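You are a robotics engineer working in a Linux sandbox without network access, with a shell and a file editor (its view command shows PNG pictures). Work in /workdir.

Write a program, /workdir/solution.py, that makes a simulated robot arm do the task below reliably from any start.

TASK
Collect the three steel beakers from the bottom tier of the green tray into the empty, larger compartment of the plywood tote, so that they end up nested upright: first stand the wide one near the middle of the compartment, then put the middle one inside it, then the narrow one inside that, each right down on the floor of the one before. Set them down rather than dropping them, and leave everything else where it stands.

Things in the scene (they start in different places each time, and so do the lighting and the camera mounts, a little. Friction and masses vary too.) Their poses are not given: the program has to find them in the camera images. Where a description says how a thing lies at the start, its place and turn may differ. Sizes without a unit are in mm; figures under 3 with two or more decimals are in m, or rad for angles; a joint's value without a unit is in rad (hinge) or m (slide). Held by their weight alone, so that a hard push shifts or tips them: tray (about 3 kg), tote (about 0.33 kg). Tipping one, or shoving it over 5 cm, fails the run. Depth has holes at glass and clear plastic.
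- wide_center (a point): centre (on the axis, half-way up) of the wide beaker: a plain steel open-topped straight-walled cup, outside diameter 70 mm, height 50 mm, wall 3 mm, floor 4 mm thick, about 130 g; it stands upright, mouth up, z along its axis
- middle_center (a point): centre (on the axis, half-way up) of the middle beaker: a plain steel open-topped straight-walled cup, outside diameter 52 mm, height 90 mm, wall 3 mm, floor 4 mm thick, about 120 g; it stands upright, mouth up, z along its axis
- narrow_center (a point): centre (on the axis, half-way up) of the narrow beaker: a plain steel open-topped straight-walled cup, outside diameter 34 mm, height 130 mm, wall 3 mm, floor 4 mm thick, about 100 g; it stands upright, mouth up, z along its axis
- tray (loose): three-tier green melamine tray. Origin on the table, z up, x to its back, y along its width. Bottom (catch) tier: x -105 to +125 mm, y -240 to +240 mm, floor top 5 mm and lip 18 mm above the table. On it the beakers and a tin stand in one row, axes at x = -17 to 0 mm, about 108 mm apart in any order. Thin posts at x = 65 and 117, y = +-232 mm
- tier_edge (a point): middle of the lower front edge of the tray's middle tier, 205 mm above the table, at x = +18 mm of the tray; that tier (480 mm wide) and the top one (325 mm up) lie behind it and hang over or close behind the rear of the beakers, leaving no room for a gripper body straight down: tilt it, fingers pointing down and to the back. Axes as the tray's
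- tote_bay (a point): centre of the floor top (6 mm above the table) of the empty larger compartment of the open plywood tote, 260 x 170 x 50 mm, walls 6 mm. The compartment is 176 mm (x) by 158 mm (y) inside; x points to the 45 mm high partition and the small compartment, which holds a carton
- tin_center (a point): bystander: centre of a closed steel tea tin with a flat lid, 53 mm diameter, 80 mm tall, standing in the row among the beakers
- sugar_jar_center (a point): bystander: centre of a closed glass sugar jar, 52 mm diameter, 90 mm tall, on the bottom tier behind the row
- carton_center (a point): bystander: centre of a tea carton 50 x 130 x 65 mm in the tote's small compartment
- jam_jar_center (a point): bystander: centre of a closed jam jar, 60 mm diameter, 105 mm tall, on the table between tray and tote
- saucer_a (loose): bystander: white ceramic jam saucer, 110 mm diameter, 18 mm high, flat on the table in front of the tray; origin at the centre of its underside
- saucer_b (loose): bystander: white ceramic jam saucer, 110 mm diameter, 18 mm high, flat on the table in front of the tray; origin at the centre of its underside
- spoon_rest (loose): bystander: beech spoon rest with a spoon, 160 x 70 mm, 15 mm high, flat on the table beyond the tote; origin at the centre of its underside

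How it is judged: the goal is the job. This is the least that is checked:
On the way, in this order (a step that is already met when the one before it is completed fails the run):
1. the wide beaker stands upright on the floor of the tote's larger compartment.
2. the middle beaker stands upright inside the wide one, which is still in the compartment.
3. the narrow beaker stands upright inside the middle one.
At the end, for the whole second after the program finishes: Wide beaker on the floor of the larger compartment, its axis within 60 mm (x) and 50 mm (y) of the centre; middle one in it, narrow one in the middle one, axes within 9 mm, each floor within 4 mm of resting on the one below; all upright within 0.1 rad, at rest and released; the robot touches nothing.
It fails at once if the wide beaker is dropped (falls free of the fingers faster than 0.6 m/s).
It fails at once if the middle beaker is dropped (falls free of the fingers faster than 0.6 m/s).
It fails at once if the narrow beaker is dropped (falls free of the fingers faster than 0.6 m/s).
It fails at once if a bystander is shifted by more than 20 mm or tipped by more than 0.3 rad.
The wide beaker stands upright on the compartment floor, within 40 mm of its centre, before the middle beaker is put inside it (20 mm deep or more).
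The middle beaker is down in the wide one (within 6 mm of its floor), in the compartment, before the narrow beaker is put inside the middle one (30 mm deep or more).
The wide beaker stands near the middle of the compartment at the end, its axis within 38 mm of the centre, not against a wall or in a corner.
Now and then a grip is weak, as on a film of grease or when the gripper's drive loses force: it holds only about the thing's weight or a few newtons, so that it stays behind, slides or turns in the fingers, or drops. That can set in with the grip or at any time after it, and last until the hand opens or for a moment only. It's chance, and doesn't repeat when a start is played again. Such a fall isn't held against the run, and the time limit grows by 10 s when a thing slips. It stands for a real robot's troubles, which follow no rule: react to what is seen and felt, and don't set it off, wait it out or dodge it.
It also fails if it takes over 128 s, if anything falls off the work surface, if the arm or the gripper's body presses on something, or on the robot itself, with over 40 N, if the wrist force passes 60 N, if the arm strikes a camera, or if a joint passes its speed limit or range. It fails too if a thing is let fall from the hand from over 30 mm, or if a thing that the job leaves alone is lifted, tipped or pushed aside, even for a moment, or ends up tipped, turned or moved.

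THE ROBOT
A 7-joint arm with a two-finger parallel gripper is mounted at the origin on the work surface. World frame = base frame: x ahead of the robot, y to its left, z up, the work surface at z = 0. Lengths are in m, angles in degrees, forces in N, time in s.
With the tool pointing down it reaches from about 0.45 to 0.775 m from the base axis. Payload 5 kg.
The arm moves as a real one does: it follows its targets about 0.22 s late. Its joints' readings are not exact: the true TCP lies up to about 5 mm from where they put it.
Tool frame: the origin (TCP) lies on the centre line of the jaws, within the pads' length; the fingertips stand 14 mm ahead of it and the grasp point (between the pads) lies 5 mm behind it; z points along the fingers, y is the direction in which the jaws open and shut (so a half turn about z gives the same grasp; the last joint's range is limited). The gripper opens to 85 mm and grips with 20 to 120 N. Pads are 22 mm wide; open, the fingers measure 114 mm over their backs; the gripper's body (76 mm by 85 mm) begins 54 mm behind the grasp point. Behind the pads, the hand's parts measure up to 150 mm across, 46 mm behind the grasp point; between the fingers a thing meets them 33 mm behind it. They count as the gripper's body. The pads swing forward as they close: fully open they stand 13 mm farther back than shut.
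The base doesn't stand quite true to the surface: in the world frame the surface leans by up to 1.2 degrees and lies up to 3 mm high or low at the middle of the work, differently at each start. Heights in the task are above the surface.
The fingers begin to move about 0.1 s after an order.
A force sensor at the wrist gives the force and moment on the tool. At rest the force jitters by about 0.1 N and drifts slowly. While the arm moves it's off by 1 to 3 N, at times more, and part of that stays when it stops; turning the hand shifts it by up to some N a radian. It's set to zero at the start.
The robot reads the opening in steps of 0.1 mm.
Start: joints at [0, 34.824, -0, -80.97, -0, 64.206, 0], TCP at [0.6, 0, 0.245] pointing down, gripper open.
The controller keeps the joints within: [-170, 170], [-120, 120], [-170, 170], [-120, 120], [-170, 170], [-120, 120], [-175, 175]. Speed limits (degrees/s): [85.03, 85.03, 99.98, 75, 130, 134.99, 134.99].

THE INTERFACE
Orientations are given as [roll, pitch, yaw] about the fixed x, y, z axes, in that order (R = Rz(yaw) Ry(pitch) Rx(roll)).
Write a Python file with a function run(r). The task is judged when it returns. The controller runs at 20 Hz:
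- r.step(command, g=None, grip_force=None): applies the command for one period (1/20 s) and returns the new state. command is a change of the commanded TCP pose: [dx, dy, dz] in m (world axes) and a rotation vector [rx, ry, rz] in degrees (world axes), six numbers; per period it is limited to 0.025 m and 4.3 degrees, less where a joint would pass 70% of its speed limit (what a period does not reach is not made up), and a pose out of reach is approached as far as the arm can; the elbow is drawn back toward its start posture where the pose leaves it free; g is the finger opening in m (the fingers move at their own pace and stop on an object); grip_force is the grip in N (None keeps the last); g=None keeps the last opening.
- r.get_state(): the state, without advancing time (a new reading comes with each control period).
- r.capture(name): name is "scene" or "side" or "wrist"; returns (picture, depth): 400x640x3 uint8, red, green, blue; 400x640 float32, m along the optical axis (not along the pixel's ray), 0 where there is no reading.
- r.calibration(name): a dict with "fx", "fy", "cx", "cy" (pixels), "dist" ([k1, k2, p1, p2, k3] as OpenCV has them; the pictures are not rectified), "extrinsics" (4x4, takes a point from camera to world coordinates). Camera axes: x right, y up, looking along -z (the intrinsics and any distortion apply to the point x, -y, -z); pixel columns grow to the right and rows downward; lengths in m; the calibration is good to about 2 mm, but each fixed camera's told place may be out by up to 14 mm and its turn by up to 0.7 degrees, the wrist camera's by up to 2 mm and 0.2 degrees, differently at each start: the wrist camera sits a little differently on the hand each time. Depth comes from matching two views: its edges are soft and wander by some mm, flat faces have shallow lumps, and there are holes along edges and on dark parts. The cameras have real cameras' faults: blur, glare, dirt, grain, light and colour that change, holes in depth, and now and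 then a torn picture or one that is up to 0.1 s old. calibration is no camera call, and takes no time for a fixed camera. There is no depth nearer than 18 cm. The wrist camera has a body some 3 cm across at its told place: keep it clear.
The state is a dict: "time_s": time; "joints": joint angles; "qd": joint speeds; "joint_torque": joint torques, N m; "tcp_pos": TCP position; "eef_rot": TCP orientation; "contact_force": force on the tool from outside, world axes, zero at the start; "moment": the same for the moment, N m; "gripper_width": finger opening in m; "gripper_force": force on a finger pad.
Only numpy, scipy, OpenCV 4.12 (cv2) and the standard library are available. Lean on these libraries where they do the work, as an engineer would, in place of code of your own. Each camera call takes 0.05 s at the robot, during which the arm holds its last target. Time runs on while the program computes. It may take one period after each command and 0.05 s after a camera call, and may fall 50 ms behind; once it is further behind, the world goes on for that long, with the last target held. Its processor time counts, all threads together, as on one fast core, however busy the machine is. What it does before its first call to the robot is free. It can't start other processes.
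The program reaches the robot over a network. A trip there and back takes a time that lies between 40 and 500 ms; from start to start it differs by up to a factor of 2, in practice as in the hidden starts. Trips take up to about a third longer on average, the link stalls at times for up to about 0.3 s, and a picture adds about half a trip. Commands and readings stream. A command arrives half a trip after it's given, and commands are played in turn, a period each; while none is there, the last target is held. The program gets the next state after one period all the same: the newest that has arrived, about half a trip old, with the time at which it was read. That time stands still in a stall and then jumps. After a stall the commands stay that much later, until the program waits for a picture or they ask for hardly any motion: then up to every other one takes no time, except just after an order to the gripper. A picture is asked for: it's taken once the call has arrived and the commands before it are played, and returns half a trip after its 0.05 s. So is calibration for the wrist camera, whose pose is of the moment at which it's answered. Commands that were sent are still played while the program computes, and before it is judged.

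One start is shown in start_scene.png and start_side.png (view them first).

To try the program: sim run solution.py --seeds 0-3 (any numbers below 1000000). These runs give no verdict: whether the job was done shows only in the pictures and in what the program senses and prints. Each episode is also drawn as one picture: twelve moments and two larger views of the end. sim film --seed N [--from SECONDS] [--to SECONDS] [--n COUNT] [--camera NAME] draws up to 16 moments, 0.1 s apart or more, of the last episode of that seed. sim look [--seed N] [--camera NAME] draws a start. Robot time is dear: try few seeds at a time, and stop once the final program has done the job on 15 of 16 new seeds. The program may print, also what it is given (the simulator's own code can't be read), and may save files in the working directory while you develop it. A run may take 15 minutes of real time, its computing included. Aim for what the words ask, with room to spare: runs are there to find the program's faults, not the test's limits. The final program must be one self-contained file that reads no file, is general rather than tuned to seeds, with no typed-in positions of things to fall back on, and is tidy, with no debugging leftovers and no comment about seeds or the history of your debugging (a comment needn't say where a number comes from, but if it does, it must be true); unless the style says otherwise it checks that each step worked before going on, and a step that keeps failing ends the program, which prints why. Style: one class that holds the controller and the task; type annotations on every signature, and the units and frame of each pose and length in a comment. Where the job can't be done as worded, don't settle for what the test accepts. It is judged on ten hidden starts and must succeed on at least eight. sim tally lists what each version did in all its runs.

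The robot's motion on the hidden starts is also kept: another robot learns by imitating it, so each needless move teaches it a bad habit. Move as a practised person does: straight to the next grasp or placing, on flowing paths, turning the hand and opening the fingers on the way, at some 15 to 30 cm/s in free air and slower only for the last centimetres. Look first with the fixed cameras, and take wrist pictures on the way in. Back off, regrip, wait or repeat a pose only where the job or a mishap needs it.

View /workdir/start_scene.png

View /workdir/start_side.png

```bash
cd /workdir; ls -la; sim --help; sim run --help; sim film --help; sim look --help; nproc; python3 -c "import cv2,scipy,numpy;print(cv2.__version__,scipy.__version__,numpy.__version__)"; python3 -c "import matplotlib"
```

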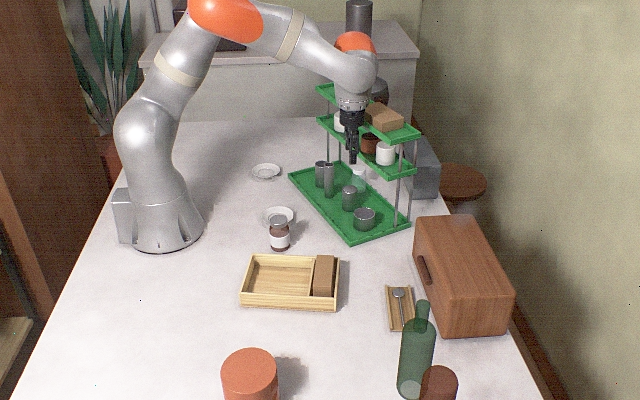

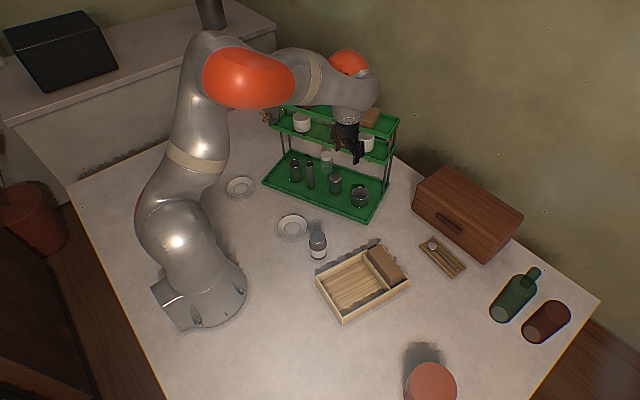

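```text
total 856
drwxr-xr-x  3 agent agent   4096 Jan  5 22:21 .
drwxr-xr-x 23 root  root    4096 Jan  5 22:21 ..
drwxr-xr-x  2 agent agent   4096 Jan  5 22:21 pics
-rw-r--r--  1 agent agent 487965 Jan  1  1970 start_scene.png
-rw-r--r--  1 agent agent 369725 Jan  1  1970 start_side.png
usage: sim [-h] {run,look,film,tally} ...

positional arguments:
  {run,look,film,tally}

options:
  -h, --help            show this help message and exit
usage: sim run [-h] [--seeds SEEDS] [--film] program

positional arguments:
  program

options:
  -h, --help     show this help message and exit
  --seeds SEEDS
  --film
usage: sim film [-h] [--seed SEED] [--from START] [--to STOP] [--n N]
                [--camera CAMERA]

options:
  -h, --help       show this help message and exit
  --seed SEED
  --from START
  --to STOP
  --n N
  --camera CAMERA
usage: sim look [-h] [--seed SEED] [--camera CAMERA]

options:
  -h, --help       show this help message and exit
  --seed SEED
  --camera CAMERA
4
4.12.0 1.16.1 2.3.5
Traceback (most recent call last):
  File "<string>", line 1, in <module>
    import matplotlib
ModuleNotFoundError: No module named 'matplotlib'
```

```bash
cd /workdir; mkdir -p data; cat > grab.py <<'E'
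import numpy as np, pickle, time, os
def run(r):
    d={}
    s=r.get_state(); print(s)
    for n in ['scene','side','wrist']:
        d[n]=(r.capture(n),r.calibration(n)); print(n,r.get_state()['time_s'])
    for n in ['scene','side','wrist']:
        d[n+'2']=(r.capture(n),r.calibration(n))
    d['s']=s
    np.set_printoptions(precision=4,suppress=True)
    for n in ['scene','side','wrist']: print(n,d[n][1])
    k=int(abs(d['scene'][1]['extrinsics'][0][3])*1e6)
    print('key',k)
    pickle.dump(d,open(f'/workdir/data/s{k}.pkl','wb'))
E
time sim run grab.py --seeds 0-3; ls data pics
```

```text
seed 0: ran (4.2 s)
  peaks (forces smoothed over 0.04 s; joint_speed as a share of its limit): {'wrist_N': 0.03, 'joint_speed': 0.0}
  printed:
    {'time_s': 0.0, 'joints': array([-8.93615856e-05,  3.48243315e+01,  1.77276946e-04, -8.09703369e+01,
           -2.65448327e-06,  6.42054626e+01,  1.76236412e-04]), 'qd': array([-0.08026816, -0.03157426, -0.06011829, -0.01522058,  0.03783822,
            0.0915309 ,  0.01921314]), 'joint_torque': array([-6.58663872e-01, -5.81489615e+01, -8.35787410e-01,  2.38593690e+01,
           -6.71173069e-01,  1.37718107e-02,  1.31006812e-02]), 'tcp_pos': array([5.99989191e-01, 7.78881366e-07, 2.45321917e-01]), 'eef_rot': array([-1.79999901e+02,  1.30972976e-04, -1.18914834e-04]), 'contact_force': array([0., 0., 0.]), 'moment': array([-0.00142449, -0.00092141, -0.00214265]), 'gripper_force': 0.0, 'gripper_width': 0.085426}
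    scene 0.2667
    side 0.7083
    wrist 1.3333
    scene {'fx': 513.8888888888889, 'fy': 513.8888888888889, 'cx': 319.5, 'cy': 199.5, 'dist': array([0., 0., 0., 0., 0.]), 'extrinsics': array([[ 0.9969,  0.049 , -0.0611,  0.3819],
           [-0.078 ,  0.5489, -0.8322, -1.3846],
           [-0.0072,  0.8345,  0.551 ,  1.0398],
           [ 0.    ,  0.    ,  0.    ,  1.    ]])}
    side {'fx': 359.50000000000006, 'fy': 359.11111111111114, 'cx': 327.5388888888889, 'cy': 200.0, 'dist': array([-0.0546,  0.0641,  0.0003, -0.    , -0.0207]), 'extrinsics': array([[ 0.7688,  0.4813, -0.421 , -0.049 ],
           [-0.6394,  0.5693, -0.5168, -0.7036],
           [-0.009 ,  0.6665,  0.7455,  1.0839],
           [ 0.    ,  0.    ,  0.    ,  1.    ]])}
    wrist {'fx': 196.03333333333333, 'fy': 195.86666666666667, 'cx': 321.8, 'cy': 196.42666666666665, 'dist': array([0., 0., 0., 0., 0.]), 'extrinsics': array([[ 0.0007,  0.9616,  0.2745,  0.6688],
           [-1.    ,  0.0008,  0.    , -0.0055],
           [-0.0002, -0.2745,  0.9616,  0.374 ],
           [ 0.    ,  0.    ,  0.    ,  1.    ]])}
    key 381888
seed 1: ran (5.63 s)
  peaks (forces smoothed over 0.04 s; joint_speed as a share of its limit): {'wrist_N': 0.02, 'joint_speed': 0.0}
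  printed:
    {'time_s': 0.0, 'joints': array([ 2.44944649e-05,  3.48244374e+01,  2.25661540e-05, -8.09704514e+01,
            2.53468019e-05,  6.42057632e+01, -4.87613782e-05]), 'qd': array([-0.0685979 , -0.00282782,  0.08333073,  0.05348442,  0.06906661,
            0.02611693,  0.03979185]), 'joint_torque': array([ 4.33772210e-02, -5.75625593e+01, -4.82271452e-01,  2.41094316e+01,
           -6.33420638e-01, -2.59125892e-02,  1.29299514e-02]), 'tcp_pos': array([5.99986563e-01, 5.89955514e-07, 2.45320089e-01]), 'eef_rot': array([-1.79999964e+02,  6.52017013e-04,  8.07512537e-05]), 'contact_force': array([0., 0., 0.]), 'moment': array([ 0.00211439, -0.00483763,  0.00143126]), 'gripper_force': 0.0, 'gripper_width': 0.085426}
    scene 0.4
    side 0.9417
    wrist 1.9417
    scene {'fx': 513.8888888888889, 'fy': 513.8888888888889, 'cx': 319.5, 'cy': 199.5, 'dist': array([0., 0., 0., 0., 0.]), 'extrinsics': array([[ 0.9979,  0.0422, -0.0482,  0.4044],
           [-0.0633,  0.5373, -0.841 , -1.3909],
           [-0.0096,  0.8423,  0.5389,  1.0088],
           [ 0.    ,  0.    ,  0.    ,  1.    ]])}
    side {'fx': 359.50000000000006, 'fy': 359.11111111111114, 'cx': 327.5388888888889, 'cy': 200.0, 'dist': array([-0.0546,  0.0641,  0.0003, -0.    , -0.0207]), 'extrinsics': array([[ 0.7485,  0.5228, -0.408 , -0.0313],
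           [-0.6624,  0.5605, -0.4971, -0.6768],
           [-0.0312,  0.6423,  0.7658,  1.1131],
           [ 0.    ,  0.    ,  0.    ,  1.    ]])}
    wrist {'fx': 196.03333333333333, 'fy': 195.86666666666667, 'cx': 321.8, 'cy': 196.42666666666665, 'dist': array([0., 0., 0., 0., 0.]), 'extrinsics': array([[ 0.0007,  0.9616,  0.2745,  0.6688],
           [-1.    ,  0.0007,  0.    , -0.0055],
           [-0.0002, -0.2745,  0.9616,  0.374 ],
           [ 0.    ,  0.    ,  0.    ,  1.    ]])}
    key 404447
seed 2: ran (4.59 s)
  peaks (forces smoothed over 0.04 s; joint_speed as a share of its limit): {'wrist_N': 0.03, 'joint_speed': 0.0}
  printed:
    {'time_s': 0.0, 'joints': array([ 1.75240627e-04,  3.48244468e+01,  8.83648622e-05, -8.09703549e+01,
           -9.00758740e-05,  6.42058515e+01,  2.91226854e-05]), 'qd': array([ 0.06258306,  0.04744482,  0.05418674, -0.02294902,  0.04029339,
            0.07079905,  0.01701883]), 'joint_torque': array([-8.10888091e-01, -5.82834869e+01, -9.25108946e-01,  2.38025189e+01,
           -6.73226377e-01,  2.56413328e-02, -2.34485856e-03]), 'tcp_pos': array([5.99986879e-01, 2.29171114e-06, 2.45320597e-01]), 'eef_rot': array([1.79999969e+02, 6.53112751e-04, 2.57853269e-04]), 'contact_force': array([0., 0., 0.]), 'moment': array([ 0.0005325 ,  0.0027781 , -0.00151306]), 'gripper_force': 0.0, 'gripper_width': 0.085426}
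    scene 0.3083
    side 0.7667
    wrist 1.5167
    scene {'fx': 513.8888888888889, 'fy': 513.8888888888889, 'cx': 319.5, 'cy': 199.5, 'dist': array([0., 0., 0., 0., 0.]), 'extrinsics': array([[ 0.996 ,  0.0662, -0.0596,  0.3947],
           [-0.0861,  0.5433, -0.8351, -1.3745],
           [-0.0229,  0.8369,  0.5469,  1.0105],
           [ 0.    ,  0.    ,  0.    ,  1.    ]])}
    side {'fx': 359.50000000000006, 'fy': 359.11111111111114, 'cx': 327.5388888888889, 'cy': 200.0, 'dist': array([-0.0546,  0.0641,  0.0003, -0.    , -0.0207]), 'extrinsics': array([[ 0.75  ,  0.4957, -0.438 , -0.0551],
           [-0.6614,  0.5645, -0.4938, -0.6847],
           [ 0.0025,  0.66  ,  0.7512,  1.1156],
           [ 0.    ,  0.    ,  0.    ,  1.    ]])}
    wrist {'fx': 196.03333333333333, 'fy': 195.86666666666667, 'cx': 321.8, 'cy': 196.42666666666665, 'dist': array([0., 0., 0., 0., 0.]), 'extrinsics': array([[ 0.0007,  0.9616,  0.2745,  0.6688],
           [-1.    ,  0.0008,  0.    , -0.0055],
           [-0.0002, -0.2745,  0.9616,  0.374 ],
           [ 0.    ,  0.    ,  0.    ,  1.    ]])}
    key 394663
seed 3: ran (4.52 s)
  peaks (forces smoothed over 0.04 s; joint_speed as a share of its limit): {'wrist_N': 0.02, 'joint_speed': 0.0}
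  printed:
    {'time_s': 0.0, 'joints': array([ 5.80597768e-05,  3.48244157e+01, -2.84017318e-05, -8.09703599e+01,
            1.90982706e-04,  6.42056996e+01,  6.98929264e-05]), 'qd': array([ 0.00533134,  0.04700065, -0.01630981, -0.05258939, -0.00862108,
           -0.05175542, -0.00082285]), 'joint_torque': array([-3.24640922e-01, -5.88381018e+01, -7.05154508e-01,  2.35516339e+01,
           -6.47897691e-01,  7.92533962e-02,  1.59119595e-02]), 'tcp_pos': array([5.99987657e-01, 1.18790421e-06, 2.45320890e-01]), 'eef_rot': array([-1.79999844e+02,  4.75248643e-04, -1.18252943e-04]), 'contact_force': array([0., 0., 0.]), 'moment': array([-0.00140722, -0.00195629, -0.00299151]), 'gripper_force': 0.0, 'gripper_width': 0.085426}
    scene 0.3083
    side 0.7667
    wrist 1.4833
    scene {'fx': 513.8888888888889, 'fy': 513.8888888888889, 'cx': 319.5, 'cy': 199.5, 'dist': array([0., 0., 0., 0., 0.]), 'extrinsics': array([[ 0.9977,  0.0225, -0.0643,  0.3797],
           [-0.0659,  0.5597, -0.8261, -1.3799],
           [ 0.0174,  0.8284,  0.5599,  1.0197],
           [ 0.    ,  0.    ,  0.    ,  1.    ]])}
    side {'fx': 359.50000000000006, 'fy': 359.11111111111114, 'cx': 327.5388888888889, 'cy': 200.0, 'dist': array([-0.0546,  0.0641,  0.0003, -0.    , -0.0207]), 'extrinsics': array([[ 0.75  ,  0.478 , -0.4571, -0.0916],
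           [-0.6609,  0.5693, -0.489 , -0.6662],
           [ 0.0265,  0.6689,  0.7429,  1.0757],
           [ 0.    ,  0.    ,  0.    ,  1.    ]])}
    wrist {'fx': 196.03333333333333, 'fy': 195.86666666666667, 'cx': 321.8, 'cy': 196.42666666666665, 'dist': array([0., 0., 0., 0., 0.]), 'extrinsics': array([[ 0.0007,  0.9616,  0.2745,  0.6688],
           [-1.    ,  0.0007,  0.    , -0.0055],
           [-0.0002, -0.2745,  0.9616,  0.374 ],
           [ 0.    ,  0.    ,  0.    ,  1.    ]])}
    key 379725
4 run
data:
s379725.pkl
s381888.pkl
s394663.pkl
s404447.pkl

pics:

real	0m10.128s
user	0m0.030s
sys	0m0.004s
```

```bash
cd /workdir; cat > util.py <<'E'
import numpy as np, cv2, pickle, glob
def cloud(cap,cal):
    img,d=cap
    K=np.array([[cal['fx'],0,cal['cx']],[0,cal['fy'],cal['cy']],[0,0,1]])
    u,v=np.meshgrid(np.arange(640.),np.arange(400.))
    p=cv2.undistortPoints(np.stack([u,v],-1).reshape(-1,1,2),K,np.array(cal['dist'])).reshape(400,640,2)
    P=np.stack([p[...,0]*d,-p[...,1]*d,-d],-1)
    T=np.array(cal['extrinsics'])
    return P@T[:3,:3].T+T[:3,3], d>0
def top(cap,cal,x0=.2,x1=1.0,y0=-.55,y1=.55,res=.002,zmax=.19):
    P,ok=cloud(cap,cal); ok&=P[...,2]<zmax
    p=P[ok];c=cap[0][ok]; o=np.argsort(p[:,2]);p=p[o];c=c[o]
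    H=int((x1-x0)/res);W=int((y1-y0)/res)
    i=((x1-p[:,0])/res).astype(int);j=((y1-p[:,1])/res).astype(int)
    m=(i>=0)&(i<H)&(j>=0)&(j<W)
    a=np.zeros((H,W,3),np.uint8);a[i[m],j[m]]=c[m][:,::-1]
    b=np.zeros((H,W,3),np.uint8);b[i[m],j[m]]=cv2.applyColorMap(np.clip((p[m,2]+.02)/.17*255,0,255).astype(np.uint8)[:,None],cv2.COLORMAP_TURBO)[:,0]
    return np.hstack([a,b])
def dv(d,lo,hi):
    a=cv2.applyColorMap(np.clip((d-lo)/(hi-lo)*255,0,255).astype(np.uint8),cv2.COLORMAP_TURBO);a[d==0]=0;return a
E
python3 -c "
from util import *
fs=sorted(glob.glob('data/s*.pkl'))
rows=[]
for f in fs:
    d=pickle.load(open(f,'rb'))
    rows.append(np.hstack([d[n][0][0][...,::-1] for n in ['scene','side','wrist']]))
cv2.imwrite('a.png',np.vstack(rows))
cv2.imwrite('b.png',np.vstack([top(*d[n]) for n in ['scene','side','wrist']]))
"
```

View /workdir/a.png

View /workdir/b.png

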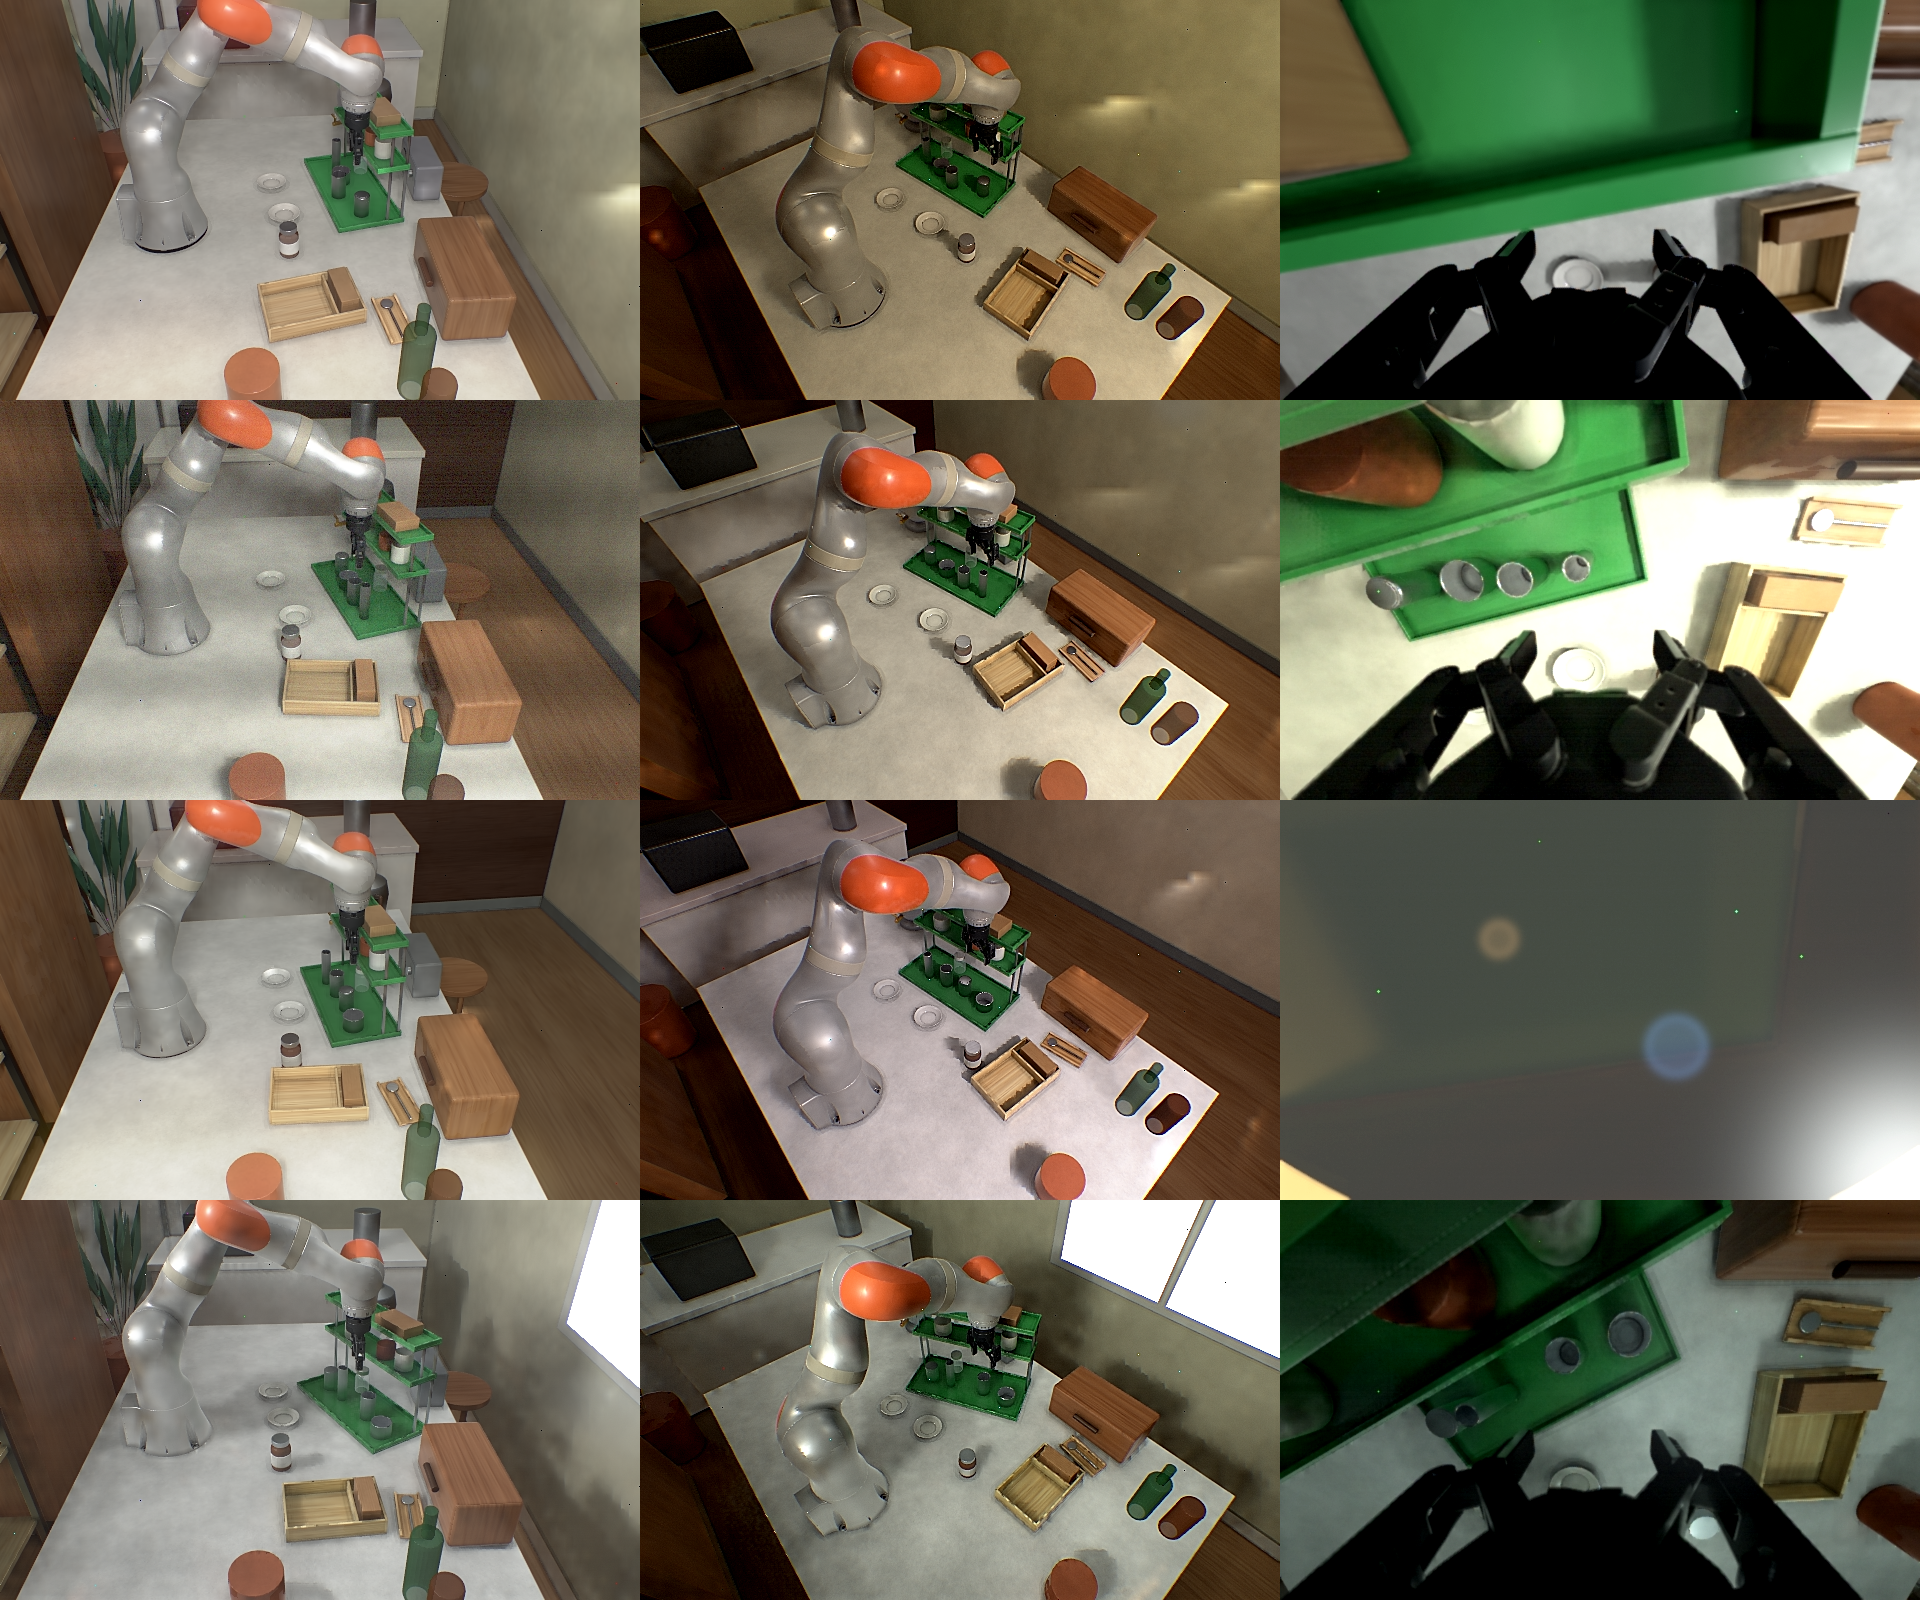

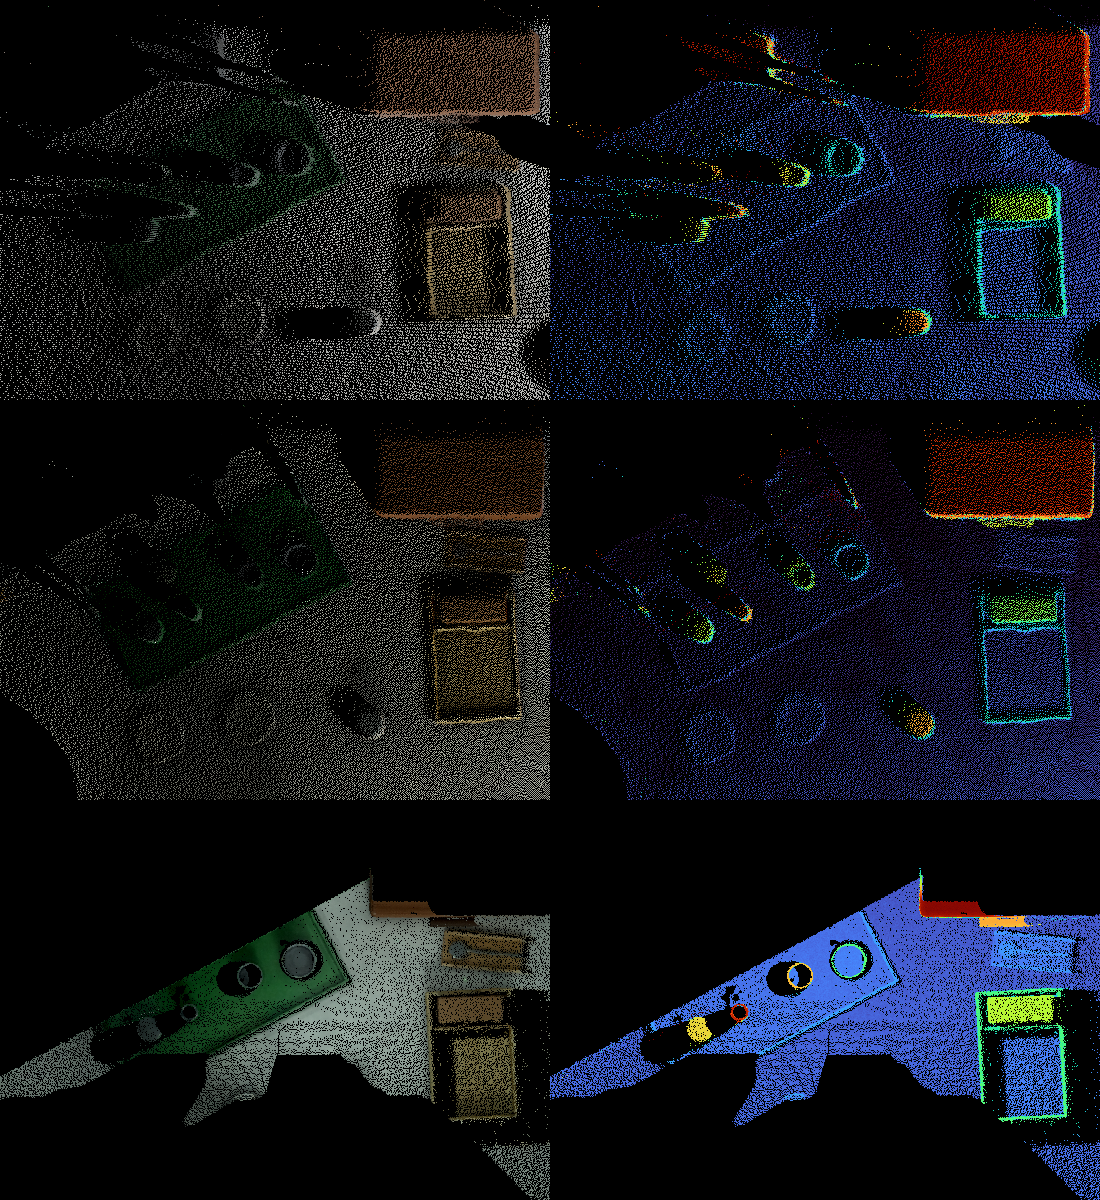

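```bash
cd /workdir; cat > grab.py <<'E'
import numpy as np, pickle
def run(r):
    d={}
    for n in ['scene','side','wrist']:
        d[n]=(r.capture(n),r.calibration(n))
    d['s']=r.get_state()
    k=int(abs(d['scene'][1]['extrinsics'][0][3])*1e6)
    print('key',k)
    pickle.dump(d,open(f'/workdir/data/s{k}.pkl','wb'))
E
sim run grab.py --seeds 4-15 | grep -E 'seed|key' | paste - -
python3 -c "
from util import *
fs=sorted(glob.glob('data/s*.pkl'))
ims=[]
for f in fs:
    d=pickle.load(open(f,'rb'))
    a=top(*d['side'],res=.004,x0=.15,x1=.95,y0=-.6,y1=.6);b=top(*d['scene'],res=.004,x0=.15,x1=.95,y0=-.6,y1=.6)
    W=a.shape[1]//2
    ims.append(np.hstack([a[:,W:],b[:,W:]]))
ims+=[ims[0]*0]*2
cv2.imwrite('a.png',np.vstack([np.hstack(ims[i:i+3]) for i in range(0,18,3)]))
"
```

View /workdir/a.png

```text
seed 4: ran (2.79 s)	    key 409062
seed 5: ran (3.24 s)	    key 392040
seed 6: ran (3.46 s)	    key 399936
seed 7: ran (3.48 s)	    key 364269
seed 8: ran (3.58 s)	    key 426434
seed 9: ran (3.06 s)	    key 397955
seed 10: ran (2.9 s)	    key 398573
seed 11: ran (3.51 s)	    key 366761
seed 12: ran (2.54 s)	    key 372815
seed 13: ran (3.22 s)	    key 413867
seed 14: ran (2.89 s)	    key 388473
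seed 15: ran (3.52 s)	    key 377213
```

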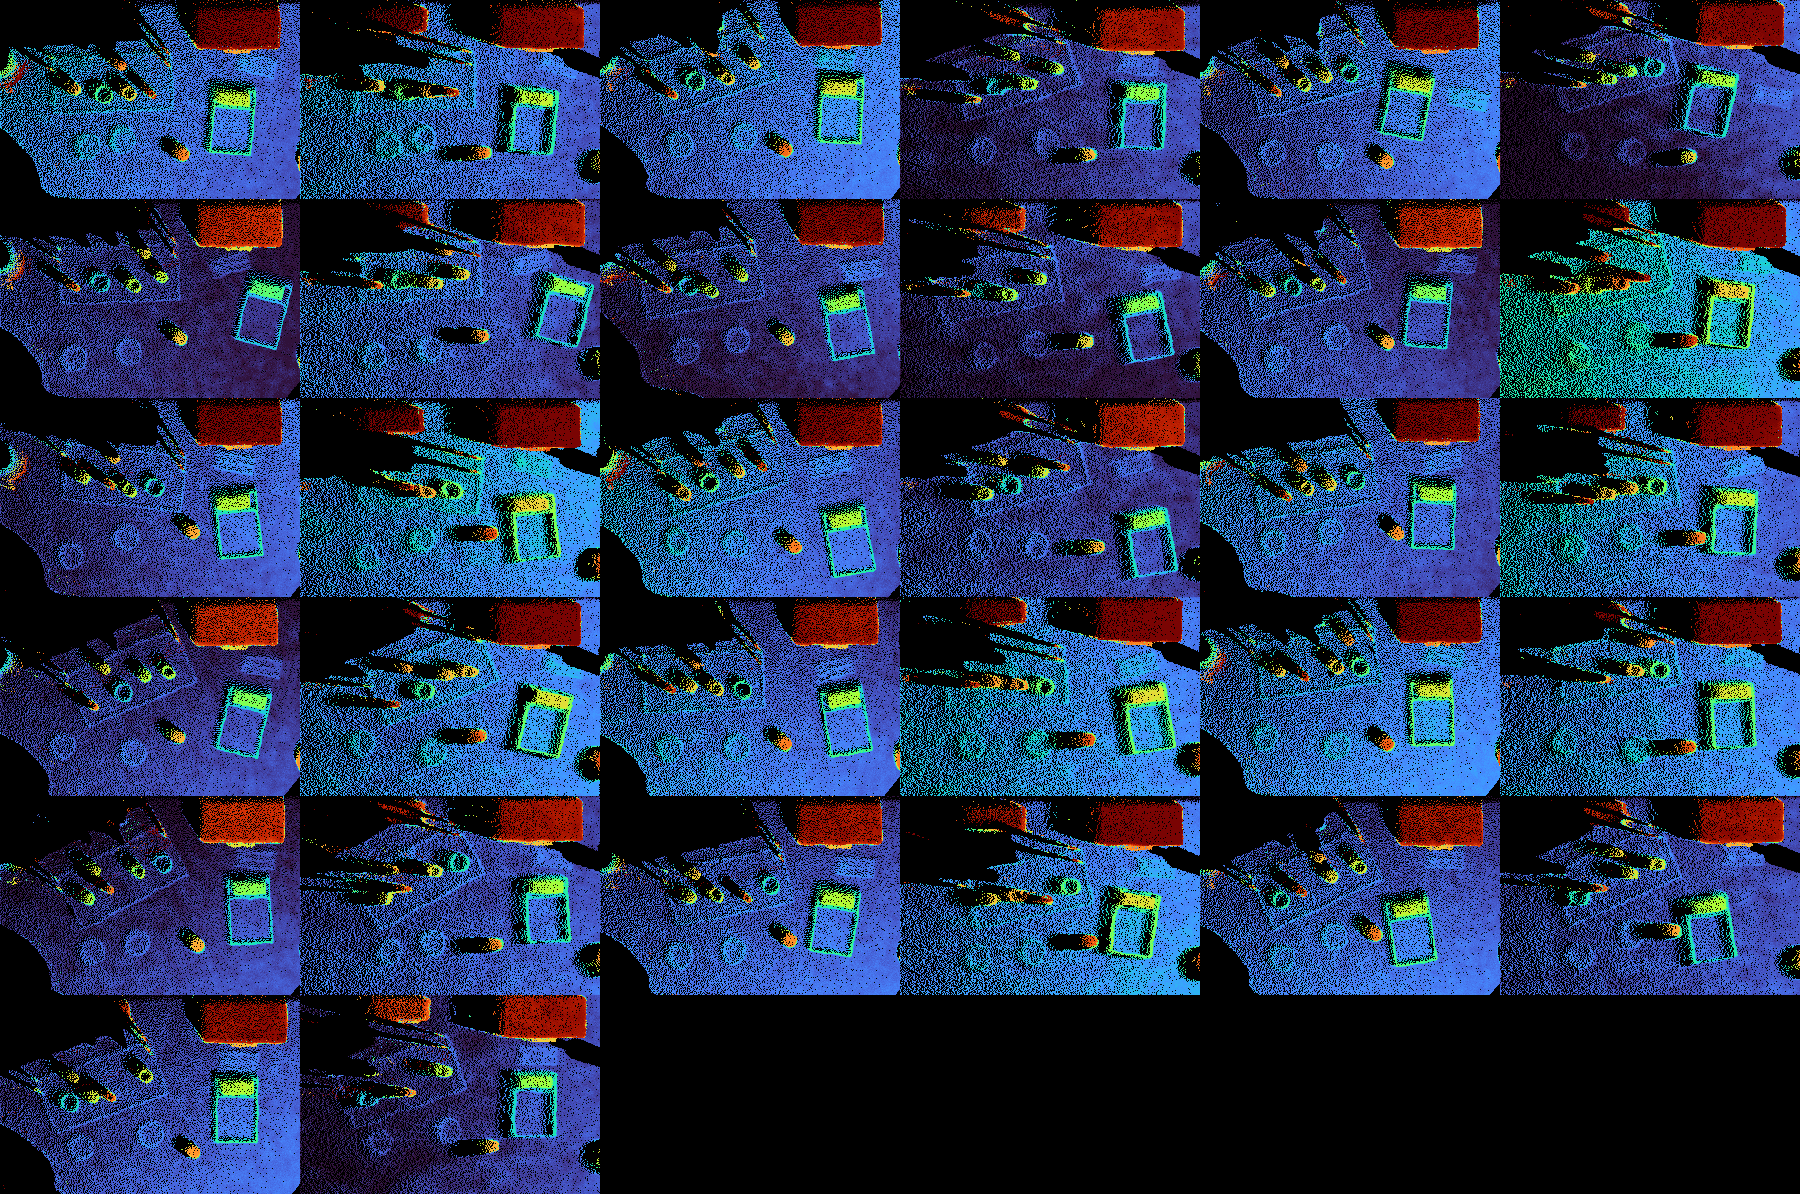

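```bash
cd /workdir; cat > coarse.py <<'E'
from util import *
from scipy.optimize import least_squares
import time
np.set_printoptions(precision=3,suppress=True,linewidth=200)
def rot(a): return np.array([[np.cos(a),-np.sin(a)],[np.sin(a),np.cos(a)]])
def plane(p):
    r=np.hypot(p[:,0],p[:,1]); q=p[(abs(p[:,2])<.07)&(r>.2)&(r<.8)&(p[:,0]>.1)][::7]
    A=np.c_[q[:,:2],np.ones(len(q))]; c=np.array([0,0,np.median(q[:,2])])
    for t in (.025,.015,.008,.005,.004,.003):
        m=abs(q[:,2]-A@c)<t; c=np.linalg.lstsq(A[m],q[m,2],rcond=None)[0]
    return c
def tray(p,c):
    c=c.astype(float); g=(c[:,1]>1.35*c[:,0])&(c[:,1]>1.15*c[:,2])&(c[:,1]>12)
    q=p[g&(p[:,2]>-.005)&(p[:,2]<.025)&(abs(p[:,:2]).max(1)<1)][:,:2]
    ij=((q+1)/.008).astype(int); G=np.zeros((250,250),np.uint8); G[ij[:,0],ij[:,1]]=1
    n,l,st,_=cv2.connectedComponentsWithStats(G); k=1+st[1:,4].argmax(); q=q[l[ij[:,0],ij[:,1]]==k]
    best=None
    for a in np.radians(np.arange(-45,60,.5)):
        u=q@rot(a); lo,hi=np.percentile(u,[.7,99.3],axis=0)
        s=(u[:,0].mean()-lo[0])*2+(hi[1]-lo[1])
        if best is None or s<best[0]: best=(s,a,rot(a)@[lo[0]+.103,(lo[1]+hi[1])/2],hi-lo)
    return best[1:]+(g,)
if __name__=='__main__':
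  ims=[]
  for f in sorted(glob.glob('data/s*.pkl')):
    d=pickle.load(open(f,'rb'))
    for n in ['side','scene']:
        P,ok=cloud(*d[n]);p=P[ok];c=d[n][0][0][ok]; pl=plane(p); p[:,2]-=p[:,:2]@pl[:2]+pl[2]
        a,o,sz,g=tray(p,c); u=(p[:,:2]-o)@rot(a)
        hs=[]
        for y in (-.162,-.054,.054,.162):
            m=(abs(u[:,0]+.012)<.04)&(abs(u[:,1]-y)<.04)&(p[:,2]>.025)&(p[:,2]<.16)&~g
            hs.append(np.percentile(p[m,2],96) if m.sum()>5 else 0)
        rad=[np.linalg.norm(o+rot(a)@[-.008,y]) for y in (-.162,-.054,.054,.162)]
        t=[np.percentile(u[g&(abs(p[:,2]-z)<.025)&(abs(u).max(1)<.26),0],2) for z in (.215,.335)]
        print(f[5:12],n[:4],round(np.degrees(a),1),o,sz,np.array(hs),np.array(rad),np.array(t),pl)
E
python3 coarse.py
```

```text
s364269 side 2.0 [0.605 0.148] [0.232 0.48 ] [0.123 0.083 0.042 0.086] [0.603 0.606 0.629 0.668] [0.014 0.016] [0.012 0.018 0.002]
s364269 scen 1.5 [0.615 0.138] [0.226 0.485] [0.128 0.091 0.049 0.085] [0.612 0.615 0.636 0.674] [0.022 0.019] [0.008 0.021 0.004]
s366761 side 18.5 [0.657 0.143] [0.237 0.475] [0.086 0.086 0.045 0.122] [0.701 0.672 0.661 0.666] [0.019 0.015] [ 0.013 -0.004  0.   ]
s366761 scen 17.5 [0.636 0.133] [0.234 0.483] [0.083 0.086 0.063 0.127] [0.677 0.649 0.638 0.646] [0.021 0.019] [ 0.008 -0.01  -0.014]
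s372815 side 17.0 [0.637 0.15 ] [0.247 0.484] [0.046 0.086 0.089 0.13 ] [0.677 0.653 0.646 0.656] [0.021 0.018] [ 0.016 -0.011 -0.007]
s372815 scen 16.0 [0.661 0.137] [0.237 0.49 ] [0.047 0.079 0.087 0.128] [0.699 0.674 0.665 0.675] [0.018 0.015] [ 0.024 -0.015 -0.026]
s377213 side 59.5 [ 0.64  -0.044] [0.501 0.267] [0.143 0.086 0.083 0.   ] [0.787 0.687 0.59  0.498] [-0.038 -0.039] [ 0.004  0.014 -0.013]
s377213 scen 1.5 [0.653 0.118] [0.225 0.487] [0.088 0.087 0.098 0.125] [0.651 0.649 0.666 0.699] [0.02  0.018] [ 0.009  0.022 -0.003]
s379725 side 11.5 [0.613 0.195] [0.237 0.482] [0.087 0.085 0.048 0.13 ] [0.638 0.631 0.643 0.672] [0.014 0.004] [ 0.026 -0.004 -0.023]
s379725 scen 10.5 [0.601 0.203] [0.23  0.491] [0.086 0.082 0.067 0.128] [0.624 0.621 0.636 0.669] [0.015 0.007] [ 0.025  0.003 -0.025]
s381888 side 15.0 [0.626 0.176] [0.235 0.483] [0.127 0.09  0.048 0.085] [0.661 0.644 0.645 0.664] [0.022 0.012] [-0.009  0.017 -0.002]
s381888 scen 14.5 [0.636 0.163] [0.232 0.484] [0.131 0.103 0.067 0.087] [0.669 0.651 0.651 0.668] [0.021 0.018] [-0.006  0.02   0.028]
s388473 side -6.5 [0.621 0.103] [0.236 0.478] [0.046 0.083 0.125 0.088] [0.597 0.609 0.639 0.684] [0.017 0.01 ] [ 0.015 -0.01  -0.012]
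s388473 scen -6.5 [0.616 0.115] [0.226 0.485] [0.045 0.086 0.13  0.09 ] [0.591 0.605 0.637 0.684] [0.019 0.019] [0.016 0.004 0.009]
s392040 side 16.0 [0.641 0.101] [0.235 0.475] [0.123 0.085 0.047 0.088] [0.681 0.65  0.637 0.642] [0.02  0.012] [0.006 0.024 0.006]
s392040 scen 15.5 [0.638 0.092] [0.236 0.48 ] [0.127 0.087 0.099 0.089] [0.677 0.646 0.632 0.636] [0.022 0.022] [-0.003  0.012 -0.004]
s394663 side 9.0 [0.6   0.136] [0.234 0.48 ] [0.044 0.085 0.081 0.123] [0.618 0.606 0.613 0.639] [0.018 0.014] [ 0.017  0.02  -0.004]
s394663 scen 9.0 [0.585 0.128] [0.224 0.481] [0.05  0.084 0.079 0.126] [0.603 0.59  0.596 0.622] [0.015 0.014] [0.005 0.026 0.01 ]
s397955 side 23.0 [0.612 0.07 ] [0.239 0.477] [0.088 0.086 0.044 0.124] [0.673 0.626 0.595 0.583] [0.023 0.021] [-0.015  0.003 -0.002]
s397955 scen 23.0 [0.616 0.066] [0.234 0.488] [0.085 0.086 0.044 0.13 ] [0.677 0.63  0.598 0.585] [0.022 0.022] [-0.006  0.004  0.014]
s398573 side 3.0 [0.6   0.184] [0.231 0.481] [0.049 0.086 0.085 0.127] [0.601 0.609 0.635 0.678] [0.021 0.023] [-0.016  0.017  0.013]
s398573 scen 2.0 [0.619 0.173] [0.227 0.489] [0.045 0.09  0.088 0.124] [0.617 0.625 0.65  0.692] [0.024 0.026] [-0.005  0.014  0.018]
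s399936 side 8.5 [0.677 0.125] [0.231 0.475] [0.046 0.083 0.128 0.085] [0.694 0.68  0.684 0.704] [0.022 0.022] [-0.005  0.003  0.013]
s399936 scen 9.0 [0.665 0.128] [0.226 0.486] [0.047 0.086 0.109 0.082] [0.683 0.669 0.673 0.693] [0.022 0.02 ] [-0.005  0.005  0.015]
s404447 side 28.0 [0.612 0.107] [0.237 0.478] [0.046 0.083 0.132 0.087] [0.683 0.633 0.599 0.584] [0.027 0.018] [-0.018 -0.002 -0.003]
s404447 scen 28.0 [0.617 0.121] [0.235 0.487] [0.045 0.091 0.127 0.084] [0.686 0.639 0.607 0.593] [0.024 0.02 ] [-0.012  0.004  0.005]
s409062 side 11.5 [0.576 0.082] [0.232 0.477] [0.046 0.123 0.09  0.087] [0.606 0.58  0.574 0.587] [0.023 0.025] [-0.015  0.003  0.007]
s409062 scen 12.0 [0.573 0.08 ] [0.227 0.481] [0.047 0.132 0.098 0.085] [0.604 0.577 0.57  0.582] [0.022 0.021] [-0.015 -0.002  0.018]
s413867 side 25.0 [0.606 0.128] [0.24  0.477] [0.084 0.088 0.13  0.046] [0.667 0.626 0.601 0.595] [0.025 0.023] [-0.021  0.007  0.012]
s413867 scen 24.0 [0.621 0.132] [0.236 0.483] [0.089 0.09  0.129 0.059] [0.68  0.641 0.619 0.614] [0.021 0.022] [-0.004  0.005 -0.001]
s426434 side 19.5 [0.568 0.188] [0.238 0.484] [0.086 0.126 0.089 0.048] [0.616 0.594 0.592 0.609] [0.021 0.019] [-0.008 -0.007  0.001]
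s426434 scen 19.5 [0.591 0.195] [0.235 0.489] [0.089 0.123 0.103 0.048] [0.639 0.618 0.615 0.632] [0.019 0.017] [ 0.002 -0.01  -0.013]
```

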